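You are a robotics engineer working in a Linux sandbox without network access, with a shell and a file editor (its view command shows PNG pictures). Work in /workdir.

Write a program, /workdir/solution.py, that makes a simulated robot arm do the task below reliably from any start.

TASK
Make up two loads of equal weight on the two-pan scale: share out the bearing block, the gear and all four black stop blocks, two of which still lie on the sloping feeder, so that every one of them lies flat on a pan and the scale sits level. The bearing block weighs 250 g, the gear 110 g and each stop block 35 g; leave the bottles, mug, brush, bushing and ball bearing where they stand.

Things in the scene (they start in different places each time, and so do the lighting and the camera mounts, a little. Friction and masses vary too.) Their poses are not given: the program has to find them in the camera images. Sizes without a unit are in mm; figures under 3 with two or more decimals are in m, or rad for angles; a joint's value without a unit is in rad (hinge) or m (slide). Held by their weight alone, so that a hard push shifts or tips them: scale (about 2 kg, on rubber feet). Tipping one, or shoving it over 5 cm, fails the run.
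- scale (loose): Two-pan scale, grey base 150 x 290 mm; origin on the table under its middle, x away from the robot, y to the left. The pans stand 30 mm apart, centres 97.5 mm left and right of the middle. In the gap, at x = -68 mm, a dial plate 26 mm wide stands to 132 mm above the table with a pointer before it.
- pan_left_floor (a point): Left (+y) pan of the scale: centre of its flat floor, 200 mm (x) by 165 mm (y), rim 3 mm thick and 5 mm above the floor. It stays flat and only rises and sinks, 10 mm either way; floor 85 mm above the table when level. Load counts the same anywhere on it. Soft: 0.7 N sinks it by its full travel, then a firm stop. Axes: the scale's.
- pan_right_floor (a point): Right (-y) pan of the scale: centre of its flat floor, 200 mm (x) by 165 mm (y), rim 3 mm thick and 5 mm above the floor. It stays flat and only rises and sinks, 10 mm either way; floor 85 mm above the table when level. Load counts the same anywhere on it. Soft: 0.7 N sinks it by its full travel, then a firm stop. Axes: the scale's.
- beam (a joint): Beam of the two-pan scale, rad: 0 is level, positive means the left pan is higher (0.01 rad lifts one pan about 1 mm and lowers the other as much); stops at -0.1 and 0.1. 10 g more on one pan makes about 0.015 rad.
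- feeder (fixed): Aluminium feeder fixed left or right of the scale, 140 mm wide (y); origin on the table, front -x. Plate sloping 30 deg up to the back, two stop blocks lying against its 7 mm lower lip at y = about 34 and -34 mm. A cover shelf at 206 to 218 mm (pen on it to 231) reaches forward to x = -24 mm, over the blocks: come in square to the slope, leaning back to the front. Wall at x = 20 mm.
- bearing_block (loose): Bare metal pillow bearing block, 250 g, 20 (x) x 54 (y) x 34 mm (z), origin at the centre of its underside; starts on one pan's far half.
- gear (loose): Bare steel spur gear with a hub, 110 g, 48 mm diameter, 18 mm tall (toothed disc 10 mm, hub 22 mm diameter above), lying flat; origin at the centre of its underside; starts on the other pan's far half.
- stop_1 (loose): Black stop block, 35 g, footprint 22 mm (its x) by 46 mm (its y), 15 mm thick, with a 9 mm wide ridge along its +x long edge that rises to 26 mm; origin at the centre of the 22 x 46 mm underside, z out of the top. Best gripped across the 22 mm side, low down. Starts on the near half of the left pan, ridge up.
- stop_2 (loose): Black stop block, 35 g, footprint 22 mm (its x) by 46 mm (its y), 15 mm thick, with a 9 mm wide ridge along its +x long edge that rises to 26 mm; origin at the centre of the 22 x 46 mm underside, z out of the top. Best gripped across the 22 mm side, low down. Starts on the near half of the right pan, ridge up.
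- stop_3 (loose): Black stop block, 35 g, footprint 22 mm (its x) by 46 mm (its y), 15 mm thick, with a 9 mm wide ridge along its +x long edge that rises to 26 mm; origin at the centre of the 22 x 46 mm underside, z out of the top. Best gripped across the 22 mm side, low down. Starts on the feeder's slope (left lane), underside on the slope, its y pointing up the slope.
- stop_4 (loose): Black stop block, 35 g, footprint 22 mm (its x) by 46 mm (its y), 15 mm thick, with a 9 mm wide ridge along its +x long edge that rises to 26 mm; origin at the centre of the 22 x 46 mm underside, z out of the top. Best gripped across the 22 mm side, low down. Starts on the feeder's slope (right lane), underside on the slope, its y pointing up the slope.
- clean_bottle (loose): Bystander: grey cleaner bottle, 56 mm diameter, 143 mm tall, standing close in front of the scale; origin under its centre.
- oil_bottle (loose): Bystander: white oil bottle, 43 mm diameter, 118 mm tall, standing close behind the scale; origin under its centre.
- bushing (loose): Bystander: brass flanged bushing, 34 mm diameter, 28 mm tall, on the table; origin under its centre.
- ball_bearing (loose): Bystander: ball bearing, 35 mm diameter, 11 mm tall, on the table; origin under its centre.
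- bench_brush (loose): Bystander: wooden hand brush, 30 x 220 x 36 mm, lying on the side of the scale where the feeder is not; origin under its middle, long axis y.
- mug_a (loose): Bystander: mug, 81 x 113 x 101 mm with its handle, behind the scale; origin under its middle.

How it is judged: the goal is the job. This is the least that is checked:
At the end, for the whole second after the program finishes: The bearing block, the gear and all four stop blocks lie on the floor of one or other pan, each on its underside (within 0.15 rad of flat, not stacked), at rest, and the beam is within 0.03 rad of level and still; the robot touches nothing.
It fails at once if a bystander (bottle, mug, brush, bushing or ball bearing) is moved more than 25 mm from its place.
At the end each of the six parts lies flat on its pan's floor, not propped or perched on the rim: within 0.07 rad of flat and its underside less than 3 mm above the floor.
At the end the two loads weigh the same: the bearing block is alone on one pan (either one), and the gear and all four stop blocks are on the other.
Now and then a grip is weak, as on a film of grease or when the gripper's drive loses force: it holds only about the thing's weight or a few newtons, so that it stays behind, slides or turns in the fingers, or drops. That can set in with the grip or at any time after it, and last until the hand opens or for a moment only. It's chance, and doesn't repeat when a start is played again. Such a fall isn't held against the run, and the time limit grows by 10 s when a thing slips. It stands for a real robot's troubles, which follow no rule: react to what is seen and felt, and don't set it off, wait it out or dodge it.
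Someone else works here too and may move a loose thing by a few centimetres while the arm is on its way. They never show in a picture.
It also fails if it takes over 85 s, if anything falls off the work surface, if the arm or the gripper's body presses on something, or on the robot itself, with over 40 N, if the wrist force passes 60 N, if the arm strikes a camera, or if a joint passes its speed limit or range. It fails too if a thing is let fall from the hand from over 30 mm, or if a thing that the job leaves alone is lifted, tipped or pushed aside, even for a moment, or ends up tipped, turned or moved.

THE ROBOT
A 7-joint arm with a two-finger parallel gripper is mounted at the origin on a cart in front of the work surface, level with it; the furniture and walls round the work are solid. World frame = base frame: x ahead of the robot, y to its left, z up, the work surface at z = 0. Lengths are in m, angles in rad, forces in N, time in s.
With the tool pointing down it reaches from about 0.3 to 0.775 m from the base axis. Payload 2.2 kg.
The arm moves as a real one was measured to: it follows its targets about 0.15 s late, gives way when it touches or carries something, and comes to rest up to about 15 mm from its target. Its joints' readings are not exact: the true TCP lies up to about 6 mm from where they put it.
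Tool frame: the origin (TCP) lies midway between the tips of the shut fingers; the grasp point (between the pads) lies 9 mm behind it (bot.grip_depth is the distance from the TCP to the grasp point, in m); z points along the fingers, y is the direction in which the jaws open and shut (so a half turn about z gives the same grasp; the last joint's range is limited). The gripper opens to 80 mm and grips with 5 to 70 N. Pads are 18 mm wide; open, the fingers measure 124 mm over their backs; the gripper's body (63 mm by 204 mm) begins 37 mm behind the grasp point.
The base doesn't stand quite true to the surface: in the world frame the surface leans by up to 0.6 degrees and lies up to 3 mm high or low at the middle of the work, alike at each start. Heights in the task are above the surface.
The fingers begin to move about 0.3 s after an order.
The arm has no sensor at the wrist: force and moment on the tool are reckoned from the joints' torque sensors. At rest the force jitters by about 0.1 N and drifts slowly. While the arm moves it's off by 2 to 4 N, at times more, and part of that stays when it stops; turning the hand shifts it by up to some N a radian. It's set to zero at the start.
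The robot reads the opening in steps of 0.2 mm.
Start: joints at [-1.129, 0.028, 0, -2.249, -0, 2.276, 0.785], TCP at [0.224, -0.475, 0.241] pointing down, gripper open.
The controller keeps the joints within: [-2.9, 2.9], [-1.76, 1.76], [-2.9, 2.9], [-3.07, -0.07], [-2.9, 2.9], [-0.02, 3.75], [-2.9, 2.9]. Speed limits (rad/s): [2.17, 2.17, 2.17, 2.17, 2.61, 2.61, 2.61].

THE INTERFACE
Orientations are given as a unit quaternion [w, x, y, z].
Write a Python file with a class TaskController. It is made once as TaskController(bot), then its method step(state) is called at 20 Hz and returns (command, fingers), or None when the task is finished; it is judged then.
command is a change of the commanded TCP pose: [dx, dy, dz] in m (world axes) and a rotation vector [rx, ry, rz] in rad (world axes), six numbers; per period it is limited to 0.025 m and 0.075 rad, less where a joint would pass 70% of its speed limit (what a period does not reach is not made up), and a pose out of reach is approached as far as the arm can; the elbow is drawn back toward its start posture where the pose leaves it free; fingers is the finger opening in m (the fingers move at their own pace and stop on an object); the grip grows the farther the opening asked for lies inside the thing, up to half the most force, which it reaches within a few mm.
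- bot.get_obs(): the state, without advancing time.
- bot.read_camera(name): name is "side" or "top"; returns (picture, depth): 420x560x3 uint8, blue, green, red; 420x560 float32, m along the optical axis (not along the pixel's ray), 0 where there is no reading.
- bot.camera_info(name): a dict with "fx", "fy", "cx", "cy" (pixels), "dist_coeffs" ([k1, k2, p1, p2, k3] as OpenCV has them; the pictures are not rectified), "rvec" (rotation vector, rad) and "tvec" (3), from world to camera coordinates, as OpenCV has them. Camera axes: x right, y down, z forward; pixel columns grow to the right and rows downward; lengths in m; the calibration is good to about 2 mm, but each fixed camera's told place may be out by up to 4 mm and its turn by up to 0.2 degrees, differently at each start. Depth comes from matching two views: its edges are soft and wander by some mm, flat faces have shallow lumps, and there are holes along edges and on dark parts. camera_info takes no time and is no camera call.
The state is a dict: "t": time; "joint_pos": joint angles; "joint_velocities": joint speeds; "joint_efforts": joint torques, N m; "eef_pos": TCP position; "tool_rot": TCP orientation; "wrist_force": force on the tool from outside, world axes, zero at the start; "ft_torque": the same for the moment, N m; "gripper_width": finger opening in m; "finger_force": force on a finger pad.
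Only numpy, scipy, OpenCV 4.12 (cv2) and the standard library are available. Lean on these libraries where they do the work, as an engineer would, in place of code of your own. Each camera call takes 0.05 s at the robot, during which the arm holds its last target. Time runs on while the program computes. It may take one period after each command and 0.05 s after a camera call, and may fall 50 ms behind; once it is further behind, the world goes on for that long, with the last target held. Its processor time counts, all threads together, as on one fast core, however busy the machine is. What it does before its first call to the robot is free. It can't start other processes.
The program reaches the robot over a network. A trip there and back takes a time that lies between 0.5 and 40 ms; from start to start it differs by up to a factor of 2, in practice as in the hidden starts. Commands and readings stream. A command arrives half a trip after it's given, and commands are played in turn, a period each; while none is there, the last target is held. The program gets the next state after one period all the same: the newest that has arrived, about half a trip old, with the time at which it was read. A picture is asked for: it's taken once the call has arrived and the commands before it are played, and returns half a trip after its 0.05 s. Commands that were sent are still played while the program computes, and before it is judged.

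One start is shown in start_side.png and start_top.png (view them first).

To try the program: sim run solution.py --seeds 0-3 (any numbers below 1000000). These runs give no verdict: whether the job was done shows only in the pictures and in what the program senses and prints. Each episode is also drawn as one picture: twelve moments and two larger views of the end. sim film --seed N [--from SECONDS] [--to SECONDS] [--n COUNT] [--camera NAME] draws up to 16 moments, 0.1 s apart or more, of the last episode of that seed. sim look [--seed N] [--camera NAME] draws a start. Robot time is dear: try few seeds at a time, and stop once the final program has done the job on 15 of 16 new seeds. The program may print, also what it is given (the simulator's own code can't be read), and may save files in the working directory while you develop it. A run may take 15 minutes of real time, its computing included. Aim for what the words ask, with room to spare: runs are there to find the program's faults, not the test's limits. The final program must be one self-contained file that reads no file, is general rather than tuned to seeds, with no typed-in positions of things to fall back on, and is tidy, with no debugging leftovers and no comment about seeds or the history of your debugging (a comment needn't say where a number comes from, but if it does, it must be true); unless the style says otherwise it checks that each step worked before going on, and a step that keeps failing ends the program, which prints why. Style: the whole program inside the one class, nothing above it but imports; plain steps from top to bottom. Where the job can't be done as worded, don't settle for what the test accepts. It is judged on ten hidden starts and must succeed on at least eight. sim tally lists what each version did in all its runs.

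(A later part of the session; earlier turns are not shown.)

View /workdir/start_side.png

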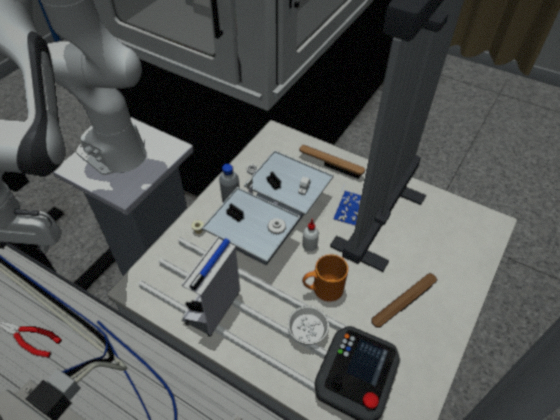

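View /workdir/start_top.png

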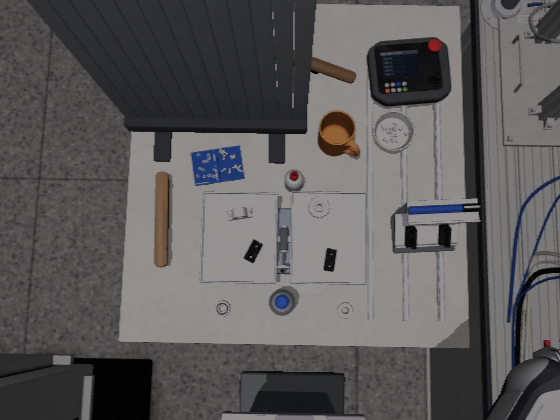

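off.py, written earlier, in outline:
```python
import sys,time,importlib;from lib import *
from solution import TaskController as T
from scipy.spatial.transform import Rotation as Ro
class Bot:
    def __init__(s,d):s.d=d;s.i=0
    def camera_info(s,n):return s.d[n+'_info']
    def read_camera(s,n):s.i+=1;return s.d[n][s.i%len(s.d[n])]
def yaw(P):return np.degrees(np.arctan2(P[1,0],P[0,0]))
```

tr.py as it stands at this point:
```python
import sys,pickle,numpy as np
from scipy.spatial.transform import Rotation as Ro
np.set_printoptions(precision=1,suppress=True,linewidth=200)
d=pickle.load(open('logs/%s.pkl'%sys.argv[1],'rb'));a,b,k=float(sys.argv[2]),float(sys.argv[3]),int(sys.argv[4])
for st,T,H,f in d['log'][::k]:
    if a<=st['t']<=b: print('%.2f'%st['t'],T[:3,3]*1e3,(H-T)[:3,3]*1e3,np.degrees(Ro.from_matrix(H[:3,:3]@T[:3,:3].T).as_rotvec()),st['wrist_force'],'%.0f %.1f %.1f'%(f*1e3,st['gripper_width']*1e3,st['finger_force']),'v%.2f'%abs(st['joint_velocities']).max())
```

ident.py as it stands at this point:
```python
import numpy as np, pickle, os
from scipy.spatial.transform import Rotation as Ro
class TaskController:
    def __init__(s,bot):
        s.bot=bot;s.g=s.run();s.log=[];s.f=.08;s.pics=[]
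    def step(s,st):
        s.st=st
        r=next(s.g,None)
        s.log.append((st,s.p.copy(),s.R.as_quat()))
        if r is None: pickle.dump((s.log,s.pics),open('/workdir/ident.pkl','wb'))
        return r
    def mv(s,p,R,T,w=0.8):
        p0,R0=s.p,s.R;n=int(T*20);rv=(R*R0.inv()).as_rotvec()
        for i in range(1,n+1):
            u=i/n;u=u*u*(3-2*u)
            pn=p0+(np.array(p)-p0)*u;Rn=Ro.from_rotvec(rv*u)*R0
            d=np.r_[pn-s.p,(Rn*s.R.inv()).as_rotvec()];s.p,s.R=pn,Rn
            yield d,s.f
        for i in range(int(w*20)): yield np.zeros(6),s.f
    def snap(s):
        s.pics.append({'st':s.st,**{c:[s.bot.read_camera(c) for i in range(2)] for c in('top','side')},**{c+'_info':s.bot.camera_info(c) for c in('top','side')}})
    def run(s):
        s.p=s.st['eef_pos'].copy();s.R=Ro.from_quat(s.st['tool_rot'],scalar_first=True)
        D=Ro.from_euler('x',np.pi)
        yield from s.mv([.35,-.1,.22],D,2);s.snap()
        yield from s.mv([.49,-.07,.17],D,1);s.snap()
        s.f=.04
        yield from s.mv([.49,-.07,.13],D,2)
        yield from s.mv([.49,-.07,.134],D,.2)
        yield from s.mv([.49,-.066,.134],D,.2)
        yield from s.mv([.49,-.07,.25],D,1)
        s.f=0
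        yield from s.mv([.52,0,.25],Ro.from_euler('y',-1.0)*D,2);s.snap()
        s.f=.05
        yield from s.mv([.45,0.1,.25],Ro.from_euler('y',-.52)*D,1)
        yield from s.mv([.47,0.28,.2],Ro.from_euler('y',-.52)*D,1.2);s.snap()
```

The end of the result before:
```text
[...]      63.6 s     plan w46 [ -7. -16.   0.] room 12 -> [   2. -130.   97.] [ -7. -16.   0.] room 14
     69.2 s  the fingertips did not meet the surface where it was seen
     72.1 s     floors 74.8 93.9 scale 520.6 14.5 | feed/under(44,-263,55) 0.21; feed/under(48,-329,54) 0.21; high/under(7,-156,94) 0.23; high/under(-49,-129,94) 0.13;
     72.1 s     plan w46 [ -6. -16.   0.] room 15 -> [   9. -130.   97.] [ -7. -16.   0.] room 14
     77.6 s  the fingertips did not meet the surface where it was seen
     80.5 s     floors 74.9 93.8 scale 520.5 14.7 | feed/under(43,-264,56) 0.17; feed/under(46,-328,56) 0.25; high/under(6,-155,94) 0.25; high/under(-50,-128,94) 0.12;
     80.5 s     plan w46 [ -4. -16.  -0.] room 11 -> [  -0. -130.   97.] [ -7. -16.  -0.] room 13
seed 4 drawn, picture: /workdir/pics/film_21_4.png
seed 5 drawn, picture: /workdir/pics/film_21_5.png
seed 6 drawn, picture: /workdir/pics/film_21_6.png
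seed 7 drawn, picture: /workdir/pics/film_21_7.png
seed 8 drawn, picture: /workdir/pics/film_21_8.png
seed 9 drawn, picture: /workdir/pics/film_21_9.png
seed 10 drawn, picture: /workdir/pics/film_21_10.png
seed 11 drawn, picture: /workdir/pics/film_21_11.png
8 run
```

```bash
cd /workdir; ls -la logs; cat > cap2.py <<'E'
from off import *
for sd,tag in ((0,'269336'),(1,'200107'),(2,'335499'),(3,'255009'),(4,'249606'),(5,'243970'),(6,'050967'),(7,'018856'),(8,'230458'),(9,'263096'),(10,'113796')):
    d=pickle.load(open(f'logs/{tag}.pkl','rb'));o=[]
    for st,shots in d['looks'][1:]:
        k=[i for i,l in enumerate(d['log']) if l[0]['t']>st['t']+.2][0];s2=d['log'][k+1][0]
        R=Ro.from_quat(s2['tool_rot'],scalar_first=True).as_matrix()
        im,dep=[x[1] for x in shots if x[0]=='top'][-1]
        P=cloud(d['top_info'],dep);L=(P-s2['eef_pos'])@R
        m=(np.hypot(L[...,0],L[...,1])<.055)&(abs(L[...,2]+.297)<.022)&(dep>0)
        g=im.max(2);thr=cv2.threshold(g[m][None],0,255,cv2.THRESH_OTSU)[0]
        dk=m&(g<thr)
        c=L[dk].mean(0)
        o.append('%s n%d'%((c+[0,0,.297])*[1e3,-1e3,-1e3],dk.sum()))
    print(sd,*o)
E
python3 cap2.py
```

```text
total 419992
drwxr-xr-x 2 agent agent     4096 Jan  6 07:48 .
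drwxr-xr-x 5 agent agent     4096 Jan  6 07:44 ..
-rw-r--r-- 1 agent agent 33793605 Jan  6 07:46 018856.pkl
-rw-r--r-- 1 agent agent 33771971 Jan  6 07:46 050967.pkl
-rw-r--r-- 1 agent agent 33791875 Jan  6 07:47 113796.pkl
-rw-r--r-- 1 agent agent 67108864 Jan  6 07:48 134088.pkl
-rw-r--r-- 1 agent agent 33701897 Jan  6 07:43 200107.pkl
-rw-r--r-- 1 agent agent 33775431 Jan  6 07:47 230458.pkl
-rw-r--r-- 1 agent agent 33781486 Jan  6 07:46 243970.pkl
-rw-r--r-- 1 agent agent 33853301 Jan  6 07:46 249606.pkl
-rw-r--r-- 1 agent agent 33726991 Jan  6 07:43 255009.pkl
-rw-r--r-- 1 agent agent 25280744 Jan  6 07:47 263096.pkl
-rw-r--r-- 1 agent agent 33706222 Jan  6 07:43 269336.pkl
-rw-r--r-- 1 agent agent 33746886 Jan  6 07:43 335499.pkl
0 [ 2.  -1.4 -3.5] n2026 [ 1.4 -0.1 -4. ] n1944 [ 2.  -0.9 -3.5] n2009
1 [-2.   1.  -1.6] n2002 [-1.4 -0.2 -1.4] n1944 [-1.7  0.9 -2.2] n1985
2 [ 0.8 -0.7 -4.8] n1819 [ 2.4 -2.5 -4.5] n1937 [ 0.9 -1.3 -4.6] n1859
3 [ 0.4 -6.4 -2.5] n1953 [ 1.4 -7.6 -3.9] n1908 [ 0.9 -6.7 -4. ] n1900
4 [-1.6 -2.7 -7.4] n1926 [-1.8 -2.7 -7.9] n1912 [-3.1 -2.1 -7.2] n1978
5 [ 0.5 -3.  -5.9] n1891 [ 0.3 -3.6 -5.9] n1894 [ 0.5 -3.  -5.8] n1800
6 [-0.2 -2.7 -2.8] n1885 [-0.1 -2.2 -2.7] n1883 [-0.6  0.  -3.8] n1934
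7 [-0.3 -0.4 -4. ] n2076 [-0.6 -0.1 -4.2] n2025 [-0.6 -0.5 -3.7] n2041
8 [-0.3 -1.6 -1.4] n1971 [-1.  -1.5 -0.9] n1930 [-1.3  0.1 -1.7] n1996
Traceback (most recent call last):
  File "/workdir/cap2.py", line 5, in <module>
    k=[i for i,l in enumerate(d['log']) if l[0]['t']>st['t']+.2][0];s2=d['log'][k+1][0]
      ~~~~~~~~~~~~~~~~~~~~~~~~~~~~~~~~~~~~~~~~~~~~~~~~~~~~~~~~~~^^^
IndexError: list index out of range
```

```bash
cd /workdir; cat > trk.py <<'E'
from off import *
for tag in sys.argv[1:]:
    L=pickle.load(open(f'logs/{tag}.pkl','rb'))['log'];o=[]
    for i in range(1,len(L)-14):
        if (L[i][3]==0)!=(L[i-1][3]==0):
            st,T_,H,f=L[i+(12 if L[i][3]==0 else 6)];o.append('%s%.0f%s'%('C' if L[i][3]==0 else 'O',st['t'],(H-T_)[:3,3]*1e3))
    print(tag,*o)
E
python3 trk.py 249606 243970 050967 018856 230458 263096 113796; python3 tr.py 249606 2.5 17 3
```

```text
249606 C8[-2.6  0.3 -0.3] O14[ 0.9  0.4 -0.7] C25[-1.3  0.5  2.4] O32[ 0.9  0.2 -1.1] C45[-0.7  0.2  1.5] O46[-0.9  0.1  1.9] C47[-1.2  0.5  2.6] O52[ 1.4 -0.5  1.5]
243970 C8[-2.1  0.2 -0.8] O13[0.1 0.  0.4] C24[-0.8  0.8  0.3] O30[2.7 0.  0.8] C40[-0.3 -0.1  0.2] O47[ 3.   0.7 -0.1]
050967 C9[-1.9 -0.4  0.2] O13[1.5 0.1 2.1] C22[-0.9  0.9  0.4] O30[ 0.8 -0.6 -1.1] C42[-0.5 -0.2  0.1] O47[ 0.6 -0.1  0.4]
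018856 C9[-1.3 -0.4  0. ] O13[ 1.2  0.1 -1. ] C24[-1.  -0.3  0.3] O31[-0.1  0.4 -1.1] C42[-1.4 -0.5  1.2] O49[ 0.6 -0.3 -0.9]
230458 C9[-1.7 -0.5 -0.4] O14[0.1 0.6 0.2] C24[-0.8  0.7  0.1] O31[2.3 0.3 1.5] C42[-1.1  0.3  0.8] O48[-0.1  0.1 -1.1]
263096 C9[-1.1 -0.4 -0.3] O14[ 0.9 -0.3 -1.6] C24[-1.1  0.4  0.7] O25[-2.   0.9  2. ] C26[-3.7  1.4  3.9] O31[ 1.4 -0.2  1.5]
113796 C8[-1.3 -0.4 -0.5] O13[ 1.8 -0.   0. ] C23[-0.9 -1.   0.7] O30[ 0.6 -0.  -0.9] C40[-1.3 -0.4  1.4] O47[-0.4  0.4  0.3]
2.58 [499.1 -62.9 138.5] [-16.8 -13.2   7.9] [ 0.  -0.8 -1.6] [2.9 1.5 0.1] 54 54.0 0.0 v0.38
2.73 [499.6 -62.2 138.3] [-3.5  1.4  0.9] [ 0.3 -0.6  0. ] [0.6 2.2 0.3] 54 54.0 0.0 v0.24
2.88 [499.6 -62.2 138.3] [ 2.5  3.7 -3.1] [ 0.4 -0.5  0.5] [3.  1.  0.5] 54 54.0 0.0 v0.15
3.02 [499.6 -62.2 138.3] [ 4.1 -0.2 -3.4] [ 0.2 -0.6  0.2] [ 1.7 -0.8  1.3] 54 54.0 0.0 v0.13
3.17 [499.6 -62.2 138.3] [ 4.5 -1.7 -3.4] [ 0.  -0.6  0.1] [1.7 0.  0.7] 54 54.0 0.0 v0.11
3.33 [499.6 -62.2 138.3] [ 4.4 -1.2 -3.9] [-0.2 -0.5  0.3] [ 2.6 -0.1  1.5] 54 54.0 0.0 v0.11
3.48 [499.6 -62.2 138.3] [ 4.4 -1.  -3.9] [-0.3 -0.5  0.4] [ 3.5 -0.1  1.1] 54 54.0 0.0 v0.10
3.62 [499.6 -62.2 138.3] [ 4.5 -1.5 -2.4] [-0.5 -0.5  0.4] [4.1 0.4 0.8] 54 54.0 0.0 v0.08
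3.77 [499.6 -62.2 138.3] [ 3.5 -1.7 -0.5] [-0.6 -0.2  0.2] [3.2 1.2 0.8] 54 54.0 0.0 v0.09
4.08 [499.6 -62.2 136.9] [ 1.4 -0.3  2.5] [-0.4  0.2 -0.5] [2.7 0.9 0.2] 54 54.0 0.0 v0.03
4.22 [499.6 -62.2 130.8] [ 0.8 -0.2  8.4] [-0.3  0.2 -0.6] [3.5 0.4 0.9] 54 54.0 0.0 v0.04
4.38 [499.6 -62.2 121.4] [-1.5 -0.4 16. ] [-0.4  0.5 -0.7] [ 3.2 -0.5  0.5] 54 54.0 0.0 v0.08
4.53 [499.6 -62.2 110.7] [-5.8 -0.  22.4] [-0.4  1.1 -0.7] [ 3.1 -0.   0.2] 54 54.0 0.0 v0.08
4.67 [499.6 -62.2 100.6] [-8.4  0.7 24.2] [-0.2  1.7 -0.7] [2.8 1.1 0.2] 54 54.0 0.0 v0.16
4.83 [499.6 -62.2  93.2] [-8.1  1.1 20.2] [ 0.   1.7 -0.7] [ 3.1 -0.   0.9] 54 54.0 0.0 v0.22
4.97 [499.6 -62.2  90.3] [-7.2  1.3 12.5] [ 0.2  1.3 -0.8] [ 2.4  0.6 -0.2] 54 54.0 0.0 v0.19
5.12 [499.6 -62.2  87.3] [-6.1  1.3  9.5] [ 0.3  1.  -0.8] [ 2.   1.5 -1.2] 54 54.0 0.0 v0.10
5.28 [499.6 -62.2  84.3] [-5.   1.2 11.1] [ 0.2  0.7 -0.8] [2.5 0.5 0.7] 54 54.0 0.0 v0.06
5.42 [499.6 -62.2  81.3] [-4.3  1.1 12.5] [ 0.1  0.5 -0.8] [2.4 1.5 0.7] 54 54.0 0.0 v0.06
5.58 [499.6 -62.2  78.3] [-3.9  0.9 12.4] [ 0.   0.3 -0.6] [2.7 0.8 0. ] 54 54.0 0.0 v0.06
5.72 [499.6 -62.2  75.3] [-3.1  0.6 12.1] [ 0.   0.3 -0.5] [2.4 1.1 0.2] 54 54.0 0.0 v0.06
5.88 [499.6 -62.2  72.3] [-2.3  0.4 12.1] [-0.   0.2 -0.4] [2.7 0.8 0.2] 54 54.0 0.0 v0.06
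6.03 [499.6 -62.2  69.3] [-1.7  0.2 12.1] [-0.   0.2 -0.2] [ 2.4  1.  -0.4] 54 54.0 0.0 v0.05
6.17 [499.6 -62.2  83.5] [-1.3  0.1 -4. ] [-0.1  0.1  0. ] [-1.8  0.6  6.7] 54 54.0 3.7 v0.05
6.33 [499.6 -62.2  83.5] [ 1.4 -0.2 -1.2] [-0.1 -0.2  0.1] [ 2.  -1.9 -0. ] 54 54.0 0.0 v0.07
6.47 [499.6 -62.2  83.5] [ 7.1 -1.   6.3] [-0.2 -1.2  0. ] [ 1.8 -0.1 -0.2] 54 54.0 0.0 v0.06
6.62 [499.6 -62.2  83.5] [ 7.4 -1.   7.4] [-0.2 -1.3 -0. ] [ 2.3 -0.6  1. ] 54 54.0 0.0 v0.03
6.78 [499.6 -62.2  83.5] [ 4.6 -0.6  5.5] [-0.1 -1.  -0. ] [ 3.5 -0.3  0.8] 54 54.0 0.0 v0.05
6.92 [499.6 -62.2  83.5] [ 0.6 -0.1  3. ] [-0.1 -0.5 -0. ] [ 3.8 -0.8  0.4] 54 54.0 0.0 v0.03
7.08 [499.6 -62.2  83.5] [-1.5  0.1  1.6] [-0.1 -0.1 -0. ] [ 3.2 -1.   0.8] 54 54.0 0.0 v0.03
7.22 [499.6 -62.2  83.5] [-2.2  0.2  0.6] [-0.  0. -0.] [ 4.  -0.7  0.6] 54 54.0 0.0 v0.03
7.38 [499.6 -62.2  78.3] [-2.5  0.3 -0.1] [-0.   0.1 -0. ] [4.6 0.  0.6] 0 54.0 0.0 v0.03
7.53 [499.6 -62.2  78.3] [-2.6  0.3 -0.2] [-0.   0.1  0. ] [ 4.4 -0.2  0.5] 0 54.0 0.0 v0.02
7.67 [499.6 -62.2  78.3] [-2.6  0.3 -0.3] [-0.   0.1  0. ] [ 4.3 -0.1  0.1] 0 54.0 0.0 v0.02
7.83 [499.6 -62.2  78.3] [-2.6  0.3 -0.3] [-0.   0.1  0. ] [ 4.6 -0.2 -0. ] 0 45.6 0.0 v0.02
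7.97 [499.6 -62.2  78.3] [-2.6  0.3 -0.3] [-0.   0.1  0. ] [ 4.5  0.2 -0.2] 0 30.9 0.0 v0.02
8.12 [499.6 -62.2  78.3] [-2.7  0.3 -0.4] [-0.   0.2  0. ] [4.5 0.1 0.5] 0 21.9 34.7 v0.02
8.28 [499.6 -62.2  78.3] [-2.7  0.4 -0.4] [-0.   0.2  0. ] [4.7 0.4 0.7] 0 21.9 34.7 v0.02
8.43 [499.6 -62.2  84.5] [-2.7  0.4 -6.6] [-0.   0.2  0. ] [4.5 0.4 1.2] 0 21.9 34.7 v0.02
8.57 [499.6 -62.2  99.4] [ -2.2   0.3 -21.2] [ 0.   0.1 -0. ] [ 4.2  0.1 -1.1] 0 21.9 34.7 v0.03
8.72 [499.6 -62.2 117.2] [  1.2  -0.2 -34. ] [-0. -0. -0.] [ 3.  -0.8 -1.6] 0 21.9 34.7 v0.19
8.88 [499.6 -62.2 132. ] [  4.4  -1.  -32.8] [-0.1 -0.1 -0. ] [ 3.2 -0.3 -0. ] 0 21.9 34.7 v0.33
9.03 [499.6 -62.2 138.3] [  4.7  -1.2 -18.6] [-0.2 -0.1 -0. ] [ 2.8  0.6 -0.7] 0 21.9 34.7 v0.31
9.18 [502.  -53.2 138.5] [ 1.4 -9.8 -4.3] [-0.3  0.1 -0.8] [2.  1.1 1.6] 0 21.9 34.7 v0.16
9.32 [508.5 -29.4 139.2] [ -6.  -31.   -2.6] [-0.2  0.2 -2.7] [ 2.1 -1.   0.3] 0 21.9 34.7 v0.09
9.47 [517.6   4.5 140.2] [-14.  -49.2  -4. ] [-0.2  0.3 -4.1] [ 3.4 -1.9  1.4] 0 21.9 34.7 v0.24
9.62 [528.3  44.  141.4] [-20.2 -56.1  -3.3] [ 0.1 -0.1 -4.1] [ 3.4 -1.7 -0.2] 0 21.9 34.7 v0.30
9.78 [539.1  84.2 142.6] [-22.7 -56.8   0.5] [ 0.5 -0.5 -4.3] [ 2.7  0.3 -0.4] 0 21.9 34.7 v0.33
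9.93 [548.9 120.5 143.6] [-22.1 -51.1   2.8] [ 1.  -0.6 -4.2] [ 2.8  1.4 -0.3] 0 21.9 34.7 v0.39
10.07 [556.4 148.2 144.4] [-18.6 -38.5   2.5] [ 1.3 -0.4 -3.5] [3.5 1.3 0.1] 0 21.9 34.7 v0.46
10.22 [560.3 162.6 144.8] [-12.1 -20.7   1.2] [ 1.3 -0.2 -1.9] [ 3.5  1.4 -0.8] 0 21.9 34.7 v0.42
10.38 [560.6 163.7 144.9] [-4.2 -1.1 -0.4] [ 1.   0.1 -0. ] [ 2.2  0.2 -0.7] 0 21.9 34.7 v0.29
10.53 [560.6 163.7 144.9] [ 0.2  5.1 -2.2] [0.8 0.4 0.8] [2.2 0.9 0.9] 0 21.9 34.7 v0.10
10.68 [560.6 163.7 144.9] [ 2.7  1.4 -2.5] [0.4 0.5 0.7] [3.2 0.5 0.1] 0 21.9 34.7 v0.08
10.82 [560.6 163.7 144.9] [ 3.4 -0.7 -2.4] [0.1 0.4 0.5] [ 2.   0.2 -0.7] 0 21.9 34.7 v0.07
10.97 [560.6 163.7 144.9] [ 3.1  0.1 -2.7] [-0.1  0.4  0.3] [ 2.5  1.4 -0.5] 0 21.9 34.7 v0.08
11.12 [560.6 163.7 144.9] [ 2.8  0.9 -2.9] [-0.2  0.4  0.1] [ 2.4  0.9 -0.2] 0 21.9 34.7 v0.06
11.28 [560.6 163.7 144.9] [ 3.1  0.7 -2.2] [-0.4  0.2  0. ] [2.  1.3 0.1] 0 21.9 34.7 v0.04
11.43 [560.6 163.7 144.9] [ 3.8  0.2 -0.5] [-0.5  0.  -0. ] [2.1 1.5 0.7] 0 21.9 34.7 v0.03
11.57 [560.6 163.7 143.8] [ 3.2 -0.4  1.6] [-0.6 -0.  -0. ] [ 2.4  1.3 -0.4] 0 21.9 34.7 v0.04
11.72 [560.6 163.7 138.8] [ 1.3 -1.1  6.5] [-0.7  0.1  0. ] [ 4.3  1.1 -0.2] 0 21.9 34.7 v0.04
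11.88 [560.6 163.7 130.9] [-0.9 -1.9 12.6] [-0.9  0.3  0. ] [ 4.   0.4 -0.2] 0 21.9 34.7 v0.05
12.03 [560.6 163.7 121.5] [-4.7 -3.3 18.4] [-1.1  0.8  0. ] [4.3 0.8 0.1] 0 21.9 34.7 v0.06
12.18 [560.6 163.7 111.9] [-7.5 -4.1 22. ] [-1.3  1.2  0.1] [ 3.9  1.6 -0.5] 0 21.9 34.7 v0.11
12.32 [560.6 163.7 103.3] [-7.3 -3.6 20.5] [-1.1  1.1  0. ] [3.9 0.6 1.6] 0 21.9 34.7 v0.18
12.47 [560.6 163.7  97.2] [-6.3 -3.  15.9] [-0.9  0.9 -0.1] [ 3.7  0.5 -0.7] 0 21.9 34.7 v0.17
12.62 [560.6 163.7  94.9] [-5.3 -2.4 10.3] [-0.7  0.7 -0.2] [2.5 1.1 0.5] 0 21.9 34.7 v0.12
12.78 [560.6 163.7  94.9] [-4.5 -1.8  6. ] [-0.5  0.5 -0.3] [ 3.2 -0.4  0.6] 0 21.9 34.7 v0.07
12.93 [560.6 163.7  94.9] [-3.4 -1.2  5.6] [-0.3  0.2 -0.5] [ 2.2 -0.1  0.7] 0 21.9 34.7 v0.05
13.07 [560.6 163.7  94.9] [-2.4 -0.5  5.9] [-0.1 -0.1 -0.6] [2.5 0.3 0.5] 0 21.9 34.7 v0.03
13.22 [560.6 163.7  94.9] [-1.7 -0.2  4.6] [-0.  -0.2 -0.7] [2.7 0.1 1.1] 0 21.9 34.7 v0.04
13.38 [560.6 163.7  94.9] [-0.8  0.   2. ] [-0.  -0.1 -0.7] [3.  1.1 2.5] 0 21.9 34.7 v0.05
13.53 [560.6 163.7  94.9] [0.2 0.3 0.1] [-0.  -0.1 -0.6] [2.6 0.7 1.3] 34 21.9 34.7 v0.04
13.68 [560.6 163.7  94.9] [ 0.8  0.3 -0.7] [ 0.  -0.1 -0.5] [3.  1.5 1.2] 34 21.9 34.7 v0.02
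13.82 [560.6 163.7  94.9] [ 1.   0.4 -0.7] [ 0.  -0.1 -0.4] [3.3 1.3 0.8] 34 26.0 0.0 v0.02
13.97 [560.6 163.7  94.9] [ 0.9  0.5 -0.7] [ 0.  -0.1 -0.4] [3.5 1.5 0.7] 34 33.6 0.0 v0.02
14.12 [560.6 163.7  95.4] [ 0.9  0.5 -1.2] [ 0.  -0.1 -0.4] [3.3 1.3 0.8] 34 34.0 0.0 v0.02
14.28 [560.6 163.7 101.9] [ 1.   0.5 -7.7] [ 0.  -0.1 -0.4] [3.5 1.7 0.9] 34 34.0 0.0 v0.01
14.43 [560.6 163.7 113.3] [  2.3   0.9 -18.1] [ 0.1 -0.2 -0.4] [3.7 1.  0.5] 34 34.0 0.0 v0.04
14.57 [560.6 163.7 126.4] [  6.7   2.2 -26.2] [ 0.3 -0.8 -0.3] [3.4 0.1 0.3] 34 34.0 0.0 v0.07
14.72 [560.6 163.7 137.9] [ 10.6   3.1 -26.2] [ 0.5 -1.7 -0.2] [ 3.6 -0.  -0.7] 34 34.0 0.0 v0.18
14.88 [560.6 163.7 144.4] [ 10.6   3.1 -18.5] [ 0.5 -1.8 -0.2] [ 3.1  0.3 -0.2] 34 34.0 0.0 v0.22
15.03 [556.5 163.7 146.6] [13.1  2.6 -9.4] [ 0.3 -1.4 -0.2] [ 3.3 -2.  -0. ] 34 34.0 0.0 v0.17
15.18 [537.  163.7 154.4] [ 30.1   2.1 -13.4] [ 0.2 -1.  -0.6] [ 4. -1. -0.] 34 34.0 0.0 v0.06
15.32 [506.  163.7 166.9] [ 51.4   2.3 -26.2] [ 0.1 -0.4 -0.9] [ 4.4 -0.4 -0.8] 34 34.0 0.0 v0.31
15.47 [468.4 163.7 182.1] [ 66.8   3.6 -34.2] [-0.1  0.2 -1.1] [ 4.8  0.4 -2.1] 34 34.0 0.0 v0.59
15.62 [429.2 163.7 198. ] [ 72.8   4.2 -33.3] [-0.3  0.5 -1. ] [4.  0.8 0. ] 34 34.0 0.0 v0.83
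15.78 [393.3 163.7 212.5] [ 68.9   3.9 -28.4] [-0.3  0.7 -0.7] [ 2.2 -0.1  1.8] 34 34.0 0.0 v0.92
15.93 [365.6 163.7 223.7] [ 56.9   2.5 -22.4] [-0.3  0.7 -0.3] [ 3.8 -0.7  0.2] 34 34.0 0.0 v0.88
16.07 [351.1 163.7 229.6] [ 37.    0.7 -14.2] [-0.3  0.5  0.3] [ 2.  -0.5  0.9] 34 34.0 0.0 v0.76
16.23 [350.  163.7 230. ] [13.1 -1.3 -4. ] [-0.1  0.1  0.9] [ 1.2  1.  -0.2] 34 34.0 0.0 v0.54
16.38 [350.  163.7 230. ] [ 2.1 -3.7  1.5] [ 0.  -0.6  1.1] [ 1.7 -1.6  0. ] 34 34.0 0.0 v0.17
```

```bash
cd /workdir; python3 - <<'E'
s=open('ident.py').read()
s=s[:s.index("        yield from s.mv([.35,-.1")].replace("'/workdir/ident.pkl'","'/workdir/id%d.pkl'%int(abs(s.bot.camera_info('top')['tvec'][0])*1e7%1e6)")
s+='''        yield from s.mv([.36,-.1,.26],D,3,.1)
        yield from s.mv([.5,-.08,.25],D,1.2,.5)
        yield from s.mv([.5,-.08,.19],D,1.5,.5)
        yield from s.mv([.5,-.08,.24],D,1,.5)
        yield from s.mv([.5,.08,.22],Ro.from_euler('z',.5)*D,1.5,.5)
        yield from s.mv([.46,.05,.2],Ro.from_euler('x',.2)*D,1.2,.5)
        yield from s.mv([.45,.12,.24],Ro.from_euler('y',-.4)*D,1.5,.5)
        yield from s.mv([.48,.12,.19],Ro.from_euler('y',-.4)*D,1.5,.5)
        yield from s.mv([.45,.12,.24],Ro.from_euler('y',-.4)*D,1,.5)
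'''
open('ident2.py','w').write(s)
E
sim run ident2.py --seeds 4-5; sim run ident2.py --seeds 11; cat > fit.py <<'E'
import numpy as np,pickle,glob
from scipy.spatial.transform import Rotation as Ro
from scipy.optimize import least_squares
np.set_printoptions(precision=1,suppress=True,linewidth=200)
DH=[(0,.333,0),(0,0,-1),(0,.316,1),(.0825,0,1),(-.0825,.384,-1),(0,0,1),(.088,0,1)]
def fk(q):
    T=np.eye(4);F=[]
    for (a,d,al),t in zip(DH,q):
        A=np.eye(4);A[:3,:3]=Ro.from_euler('XZ',[al*np.pi/2,t]).as_matrix();A[:3,3]=[a,0,0]+A[:3,2]*d
        T=T@A;F.append(T)
    p=T[:3,3]+T[:3,2]*(.107+.1122)
    return p,np.array([np.r_[np.cross(f[:3,2],p-f[:3,3]),f[:3,2]] for f in F]).T
if __name__=='__main__':
 for f in glob.glob('id[0-9]*.pkl'):
    log,_=pickle.load(open(f,'rb'))
    Q=np.array([l[0]['joint_pos'] for l in log]);print(f,(fk(Q[100])[0]-log[100][0]['eef_pos'])*1e3,'q3 range',Q[:,2].min()*1e3,Q[:,2].max()*1e3)
    J=np.array([fk(q)[1] for q in Q])
    E=np.array([np.r_[p-st['eef_pos'],(Ro.from_quat(q)*Ro.from_quat(st['tool_rot'],scalar_first=True).inv()).as_rotvec()] for st,p,q in log])
    V=np.gradient(Q,axis=0)/.05
    S=np.zeros_like(V)
    for i in range(1,len(V)):S[i]=np.where(abs(V[i])>.006,np.sign(V[i]),S[i-1])
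    A=np.concatenate([J*V[:,None],J*S[:,None],J],2);w=np.array([1,1,1,.25,.25,.25])
    m=(abs(V).max(1)<.35)&(np.arange(len(V))>70)
    x=np.linalg.lstsq(np.vstack([(A[m]*w[:,None]).reshape(-1,21),np.eye(21)*1e-2*np.r_[[.3]*7,[10]*14]]),np.r_[(E[m]*w).ravel(),[.2*3e-3]*7,[0]*14],rcond=None)[0]
    print(' tau',x[:7]*1e3,'\n delta',x[7:14]*1e3,'\n bias',x[14:]*1e3,'\n res',(E-A@x)[m].std(0)*1e3)
    if 1:
      for i in range(100,185,3):print(i,(np.linalg.pinv(J[i])@E[i])*1e3,V[i]*1e3)
E
python3 fit.py
```

```text
seed 4: ran (18.82 s)
  peaks (forces smoothed over 0.04 s; joint_speed as a share of its limit): {'wrist_N': 0.77, 'joint_speed': 0.28}
seed 5: ran (18.82 s)
  peaks (forces smoothed over 0.04 s; joint_speed as a share of its limit): {'wrist_N': 0.77, 'joint_speed': 0.28}
seed 4 drawn, picture: /workdir/pics/film_23_4.png
seed 5 drawn, picture: /workdir/pics/film_23_5.png
2 run
seed 11: ran (18.81 s)
  peaks (forces smoothed over 0.04 s; joint_speed as a share of its limit): {'wrist_N': 0.77, 'joint_speed': 0.28}
seed 11 drawn, picture: /workdir/pics/film_24_11.png
1 run
id134088.pkl [-0. -0. -0.] q3 range 0.07902831396969215 251.40323693780365
 tau [228.8 246.8 250.8 257.8 243.  318.2 283.7] 
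 delta [ 2.2  1.7 -3.6 -0.4  8.4  9.8 10.5] 
 bias [-0.8 -4.3 -2.3 -4.3 -3.3  2.7  9.5] 
 res [ 4.6  2.5  3.2  7.9 11.5 16. ]
100 [ -0.   11.9   2.6   6.3 -20.7   1.8  32.1] [ 58.7   0.2 -58.1  -0.1  -4.6   0.1   3.6]
103 [  0.1  20.4   2.9  -0.3 -21.7  17.5  32.8] [ 54.9  21.4 -54.2  -0.4  -8.8   0.2   6.6]
106 [  0.4  25.1   2.8  -8.3 -22.3  37.5  33.1] [ 51.8  76.6 -51.8  -0.  -14.4  -0.1  10.3]
109 [  1.   24.8   2.4 -16.4 -22.4  55.9  33.1] [ 49.  110.4 -49.8 -11.6 -16.6  80.4  11.1]
112 [  1.7  23.    1.9 -19.6 -22.9  60.7  33.6] [ 47.9 113.8 -46.4 -44.2 -17.2 144.   11.3]
115 [  2.1  21.7   1.2 -18.7 -23.2  59.6  33.9] [ 46.4 106.2 -44.3 -50.5 -16.1 152.9  11.4]
118 [  2.5  20.    0.5 -16.6 -23.4  55.9  34.1] [ 43.4  98.9 -42.7 -44.7 -14.3 143.1   9.9]
121 [  2.9  16.2  -0.1 -14.  -23.1  49.4  34. ] [ 41.3  89.5 -40.9 -33.4 -11.5 123.    7.7]
124 [  3.3   9.5  -0.6 -11.5 -22.4  40.1  33.7] [ 38.8  69.8 -38.7 -19.2  -7.4  89.9   4.7]
127 [  3.4   1.7  -0.8  -9.7 -21.5  30.4  33.1] [ 36.3  38.2 -36.4  -4.5  -1.7  43.7   1.6]
130 [  3.5  -0.9  -0.9  -9.6 -21.   27.3  32.8] [ 33.8   2.2 -33.4  -0.5  -0.    6.6  -0.1]
133 [  3.4  -1.   -0.9  -9.6 -20.6  26.8  32.5] [ 31.8  -0.2 -31.2  -0.1  -0.2   0.8  -0.1]
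136 [  3.3  -1.7  -0.9  -9.3 -20.   25.8  32.1] [ 30.2  -0.6 -30.3  -0.    0.    0.2  -0.4]
139 [  3.2 -10.9  -0.7  -6.2 -18.5  13.5  31.2] [ 28.8  -0.  -28.1  -0.2  -0.1  -0.1   0. ]
142 [  2.9 -27.7  -0.6  -0.4 -16.2  -9.1  29.7] [ 26.3  -8.1 -25.3   1.2   0.   -0.    0.3]
145 [  2.5 -42.1  -0.3   5.3 -13.9 -36.8  28.2] [ 24.8 -79.6 -23.9  23.6   0.2  -0.1   0.1]
148 [  1.8 -43.6  -0.   11.3 -12.2 -64.7  27.1] [  24.4 -143.6  -21.9   16.8   -0.4  -33.7    0.2]
151 [  1.1 -35.    0.3  16.  -10.7 -70.6  25.9] [  22.9 -152.1  -22.2   38.2   -0.1 -165.6    0.1]
154 [  0.7 -21.2   0.7  15.2  -9.9 -57.9  25.2] [  21.1 -117.3  -22.3   41.7    0.1 -153.3    0.2]
157 [  0.5  -7.7   1.1  11.3  -9.8 -40.7  25. ] [ 20.1 -59.9 -20.6  18.9   0.3 -79.6   0.1]
160 [  0.4  -3.6   1.1  10.6  -9.8 -35.1  25. ] [ 18.9  -2.7 -19.1  -0.    0.2 -11.2  -0.1]
163 [  0.5  -3.6   1.2  10.6  -9.9 -34.3  25.1] [ 18.2  -0.2 -18.1   0.3   0.2  -1.7  -0. ]
166 [  1.   -3.7   1.7  10.3  -9.9 -34.   24.5] [ 17.5   0.2 -17.3  -0.    0.2  -0.2   0. ]
169 [  8.   -5.4   8.6   5.5  -9.7 -30.9  15.7] [ 20.2  -0.  -11.1   0.3   0.   -1.3  -0.1]
172 [ 18.9  -8.5  19.1  -3.5  -9.2 -24.1  -1.5] [93.9 -0.  -0.  -0.2  0.2 -9.6  0.1]
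175 [ 26.8 -10.7  26.6 -13.3  -8.5 -14.6 -24.6] [185.2   0.   18.7  -4.9   0.2  -8.9   0.6]
178 [ 30.8 -10.1  30.1 -17.6  -7.8  -6.3 -50.8] [182.4   0.  103.5 -38.6   0.2  -0.1 -13.9]
181 [ 32.2  -5.9  31.2 -14.9  -7.4   1.6 -67.4] [ 189.7   -0.2  122.7  -39.2    0.2   -0.1 -121.2]
184 [ 32.    1.5  30.9  -9.4  -7.8   8.5 -70.7] [ 197.2    0.1  121.7  -27.8   -0.2   -0.2 -163.9]
id249606.pkl [-0. -0.  0.] q3 range 0.10095584701414674 251.44057058798808
 tau [236.6 252.  264.2 262.2 246.7 327.4 287.6] 
 delta [ 2.2  1.8 -4.  -0.3  8.5  9.6 10.3] 
 bias [-2.  -4.4 -1.2 -4.4 -3.1  3.   9.6] 
 res [ 4.7  2.6  3.4  8.2 11.7 16.8]
100 [ -0.   11.8   2.6   6.4 -20.7   1.8  32.1] [ 58.8   0.1 -58.7  -0.1  -4.6   0.6   3.9]
103 [  0.1  20.6   2.9  -0.2 -21.8  17.5  32.8] [ 55.   18.5 -54.8   0.2  -8.2   0.1   6.2]
106 [  0.4  25.7   2.8  -8.3 -22.4  37.5  33.1] [ 52.3  73.7 -52.3   0.2 -13.8  -0.   10.3]
109 [  1.   25.7   2.4 -16.5 -22.5  56.6  33.2] [ 49.4 109.4 -49.9 -10.1 -16.3  73.7  10.9]
112 [  1.6  23.9   1.9 -20.  -23.   61.9  33.6] [ 48.1 114.2 -47.2 -42.7 -17.1 142.7  11.5]
115 [  2.1  22.6   1.2 -19.1 -23.3  60.9  33.9] [ 46.5 106.2 -44.6 -50.5 -16.4 152.9  11.4]
118 [  2.5  20.8   0.5 -17.  -23.5  57.   34.1] [ 43.8  99.4 -42.8 -45.  -14.6 143.9  10.3]
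121 [  2.9  16.9  -0.1 -14.3 -23.2  50.4  34. ] [ 41.   89.9 -41.1 -34.3 -11.7 124.5   7.9]
124 [  3.3  10.1  -0.5 -11.6 -22.5  40.9  33.7] [ 38.7  71.4 -38.6 -20.3  -7.4  92.    5.1]
127 [  3.4   2.1  -0.8  -9.7 -21.5  30.8  33.1] [ 35.9  40.3 -36.5  -5.5  -2.3  46.6   1.5]
130 [  3.4  -0.9  -0.9  -9.5 -21.   27.2  32.8] [ 34.1   3.3 -33.7   0.1   0.2   7.5   0.3]
133 [  3.4  -1.   -0.9  -9.5 -20.6  26.8  32.5] [ 32.4   0.1 -31.5   0.2  -0.    1.1  -0.1]
136 [  3.3  -1.7  -0.9  -9.3 -20.   25.8  32.1] [ 30.2  -0.2 -29.8  -0.3  -0.1   0.1   0.2]
139 [  3.2 -10.9  -0.8  -6.1 -18.6  13.5  31.1] [ 28.6  -0.4 -28.4  -0.3  -0.    0.4  -0.2]
142 [  2.9 -27.8  -0.6  -0.4 -16.3  -9.1  29.7] [ 26.1  -6.  -25.4   0.8   0.3  -0.4   0.2]
145 [  2.5 -42.8  -0.4   5.5 -13.9 -36.8  28.2] [ 25.2 -75.7 -24.3  22.4  -0.1   0.2  -0.1]
148 [  1.8 -44.9  -0.   11.3 -12.1 -64.8  27. ] [  24.9 -142.   -22.3   16.8    0.2  -25.8   -0.2]
151 [  1.1 -36.4   0.3  16.3 -10.7 -72.   25.9] [  23.1 -153.1  -22.1   37.3    0.2 -162.8    0. ]
154 [  0.7 -22.3   0.7  15.6  -9.8 -59.2  25.1] [  21.2 -120.2  -22.4   42.6   -0.1 -156.1   -0.5]
157 [  0.5  -8.3   1.   11.5  -9.7 -41.5  24.9] [ 20.1 -62.8 -21.   20.4   0.4 -85.1  -0.1]
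160 [  0.4  -3.6   1.1  10.7  -9.8 -35.2  24.9] [ 19.7  -4.2 -19.3  -0.2  -0.1 -12.8  -0.5]
163 [  0.5  -3.6   1.2  10.6  -9.9 -34.4  25. ] [ 18.3  -0.3 -18.5  -0.2   0.2  -1.9  -0.2]
166 [  1.   -3.7   1.7  10.3  -9.9 -34.   24.4] [ 17.6   0.2 -17.2  -0.2   0.1   0.1  -0.2]
169 [  8.   -5.4   8.6   5.5  -9.7 -30.9  15.7] [ 19.8   0.2 -12.1   0.1  -0.   -1.1  -0.1]
172 [ 19.2  -8.5  19.5  -3.5  -9.2 -24.2  -1.7] [87.2 -0.1  0.   0.2 -0.  -9.4  0.2]
175 [ 27.7 -10.8  27.4 -13.5  -8.5 -14.7 -24.7] [184.1   0.4  14.7  -4.1   0.1  -9.6  -0.2]
178 [ 32.  -10.3  31.2 -18.1  -7.8  -6.3 -51. ] [182.5   0.1 100.  -37.3   0.2   0.2  -9.8]
181 [ 33.5  -6.1  32.4 -15.4  -7.4   1.6 -68.5] [ 189.3    0.2  122.6  -40.2    0.1    0.  -116.3]
184 [ 33.3   1.3  32.2  -9.9  -7.8   8.5 -72.2] [ 197.1   -0.1  121.7  -28.7   -0.2   -0.1 -162.9]
id243970.pkl [-0. -0. -0.] q3 range 0.07619888296302575 251.41836113802623
 tau [237.3 253.9 263.5 263.5 247.  328.5 287.8] 
 delta [ 2.1  1.5 -4.  -0.4  8.5  9.4 10.3] 
 bias [-1.9 -4.3 -1.3 -4.4 -3.1  3.   9.6] 
 res [ 4.7  2.6  3.4  8.2 11.7 16.8]
100 [  0.   11.9   2.6   6.4 -20.7   1.8  32.1] [ 58.8   0.2 -58.5  -0.   -4.6   0.2   3.6]
103 [  0.1  20.6   2.9  -0.3 -21.8  17.5  32.8] [ 55.1  18.6 -54.5  -0.1  -8.4  -0.2   6.5]
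106 [  0.4  25.7   2.8  -8.3 -22.4  37.5  33.1] [ 51.9  74.  -51.9  -0.2 -14.    0.4  10.1]
109 [  1.   25.7   2.5 -16.5 -22.5  56.6  33.2] [ 49.2 109.4 -50.3  -9.7 -16.5  74.   11. ]
112 [  1.6  23.9   1.9 -20.  -23.   61.8  33.6] [ 47.9 113.8 -47.1 -43.2 -17.2 143.   11.3]
115 [  2.1  22.6   1.2 -19.2 -23.3  60.9  34. ] [ 46.4 106.3 -44.2 -50.4 -16.8 152.9  11.4]
118 [  2.5  20.8   0.5 -17.  -23.5  57.   34.1] [ 43.7  99.6 -43.  -45.  -14.7 143.8  10. ]
121 [  2.9  16.9  -0.1 -14.3 -23.3  50.4  34.1] [ 41.1  89.7 -40.9 -33.8 -11.8 124.3   7.9]
124 [  3.3  10.1  -0.5 -11.7 -22.5  40.8  33.7] [ 39.2  71.4 -38.5 -20.3  -7.1  92.4   5.2]
127 [  3.4   2.1  -0.8  -9.7 -21.5  30.7  33.1] [ 36.2  40.4 -36.4  -4.9  -2.2  46.5   1.4]
130 [  3.5  -0.9  -0.9  -9.5 -21.   27.2  32.8] [ 33.7   3.1 -33.1  -0.1  -0.3   7.1   0.2]
133 [  3.4  -1.   -0.9  -9.5 -20.6  26.8  32.5] [ 32.1  -0.1 -31.7   0.3  -0.    1.5  -0.1]
136 [  3.3  -1.7  -0.9  -9.3 -20.1  25.7  32.1] [ 30.    0.  -30.1  -0.2   0.1   0.3  -0.2]
139 [  3.2 -10.9  -0.7  -6.2 -18.6  13.4  31.1] [ 28.    0.5 -28.4  -0.1  -0.4  -0.1   0.1]
142 [  2.9 -27.7  -0.6  -0.5 -16.2  -9.2  29.7] [ 26.4  -6.  -25.5   0.7  -0.3   0.4  -0.3]
145 [  2.5 -42.8  -0.3   5.5 -13.9 -36.9  28.2] [ 25.2 -75.1 -23.7  23.    0.1   0.1  -0.1]
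148 [  1.8 -44.9  -0.   11.3 -12.1 -64.9  27. ] [  25.1 -141.8  -22.2   16.6    0.1  -26.     0.6]
151 [  1.1 -36.4   0.3  16.3 -10.7 -72.   25.9] [  23.4 -153.2  -22.3   37.3   -0.  -163.     0.1]
154 [  0.7 -22.3   0.7  15.6  -9.8 -59.2  25.2] [  21.  -120.3  -22.2   42.1    0.1 -155.8   -0. ]
157 [  0.5  -8.3   1.   11.5  -9.8 -41.5  25. ] [ 20.6 -63.  -20.5  20.7  -0.1 -85.4   0.1]
160 [  0.4  -3.6   1.2  10.6  -9.8 -35.2  25. ] [ 19.1  -4.5 -20.    0.1  -0.3 -12.9   0.1]
163 [  0.5  -3.6   1.2  10.6  -9.9 -34.4  25. ] [ 18.    0.4 -18.9  -0.1   0.   -1.2   0.2]
166 [  1.   -3.7   1.7  10.3  -9.9 -34.   24.4] [ 17.5   0.4 -17.2   0.2  -0.   -0.2   0. ]
169 [  8.1  -5.4   8.6   5.5  -9.7 -30.9  15.7] [ 19.6   0.3 -12.7  -0.7  -0.3  -1.2  -0.2]
172 [ 19.2  -8.5  19.5  -3.5  -9.2 -24.2  -1.6] [87.1  0.2 -0.2 -0.  -0.  -9.6 -0.2]
175 [ 27.7 -10.8  27.5 -13.5  -8.5 -14.8 -24.7] [183.7  -0.   14.7  -3.4   0.1  -9.4  -0.1]
178 [ 32.  -10.3  31.3 -18.1  -7.8  -6.3 -51. ] [182.4  -0.2 100.4 -37.2   0.2  -0.5 -10. ]
181 [ 33.5  -6.1  32.4 -15.5  -7.4   1.6 -68.5] [ 189.    -0.2  122.6  -40.     0.     0.  -116.3]
184 [ 33.4   1.3  32.2  -9.9  -7.8   8.5 -72.2] [ 196.5   -0.   121.8  -28.9   -0.3    0.1 -162.9]
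```

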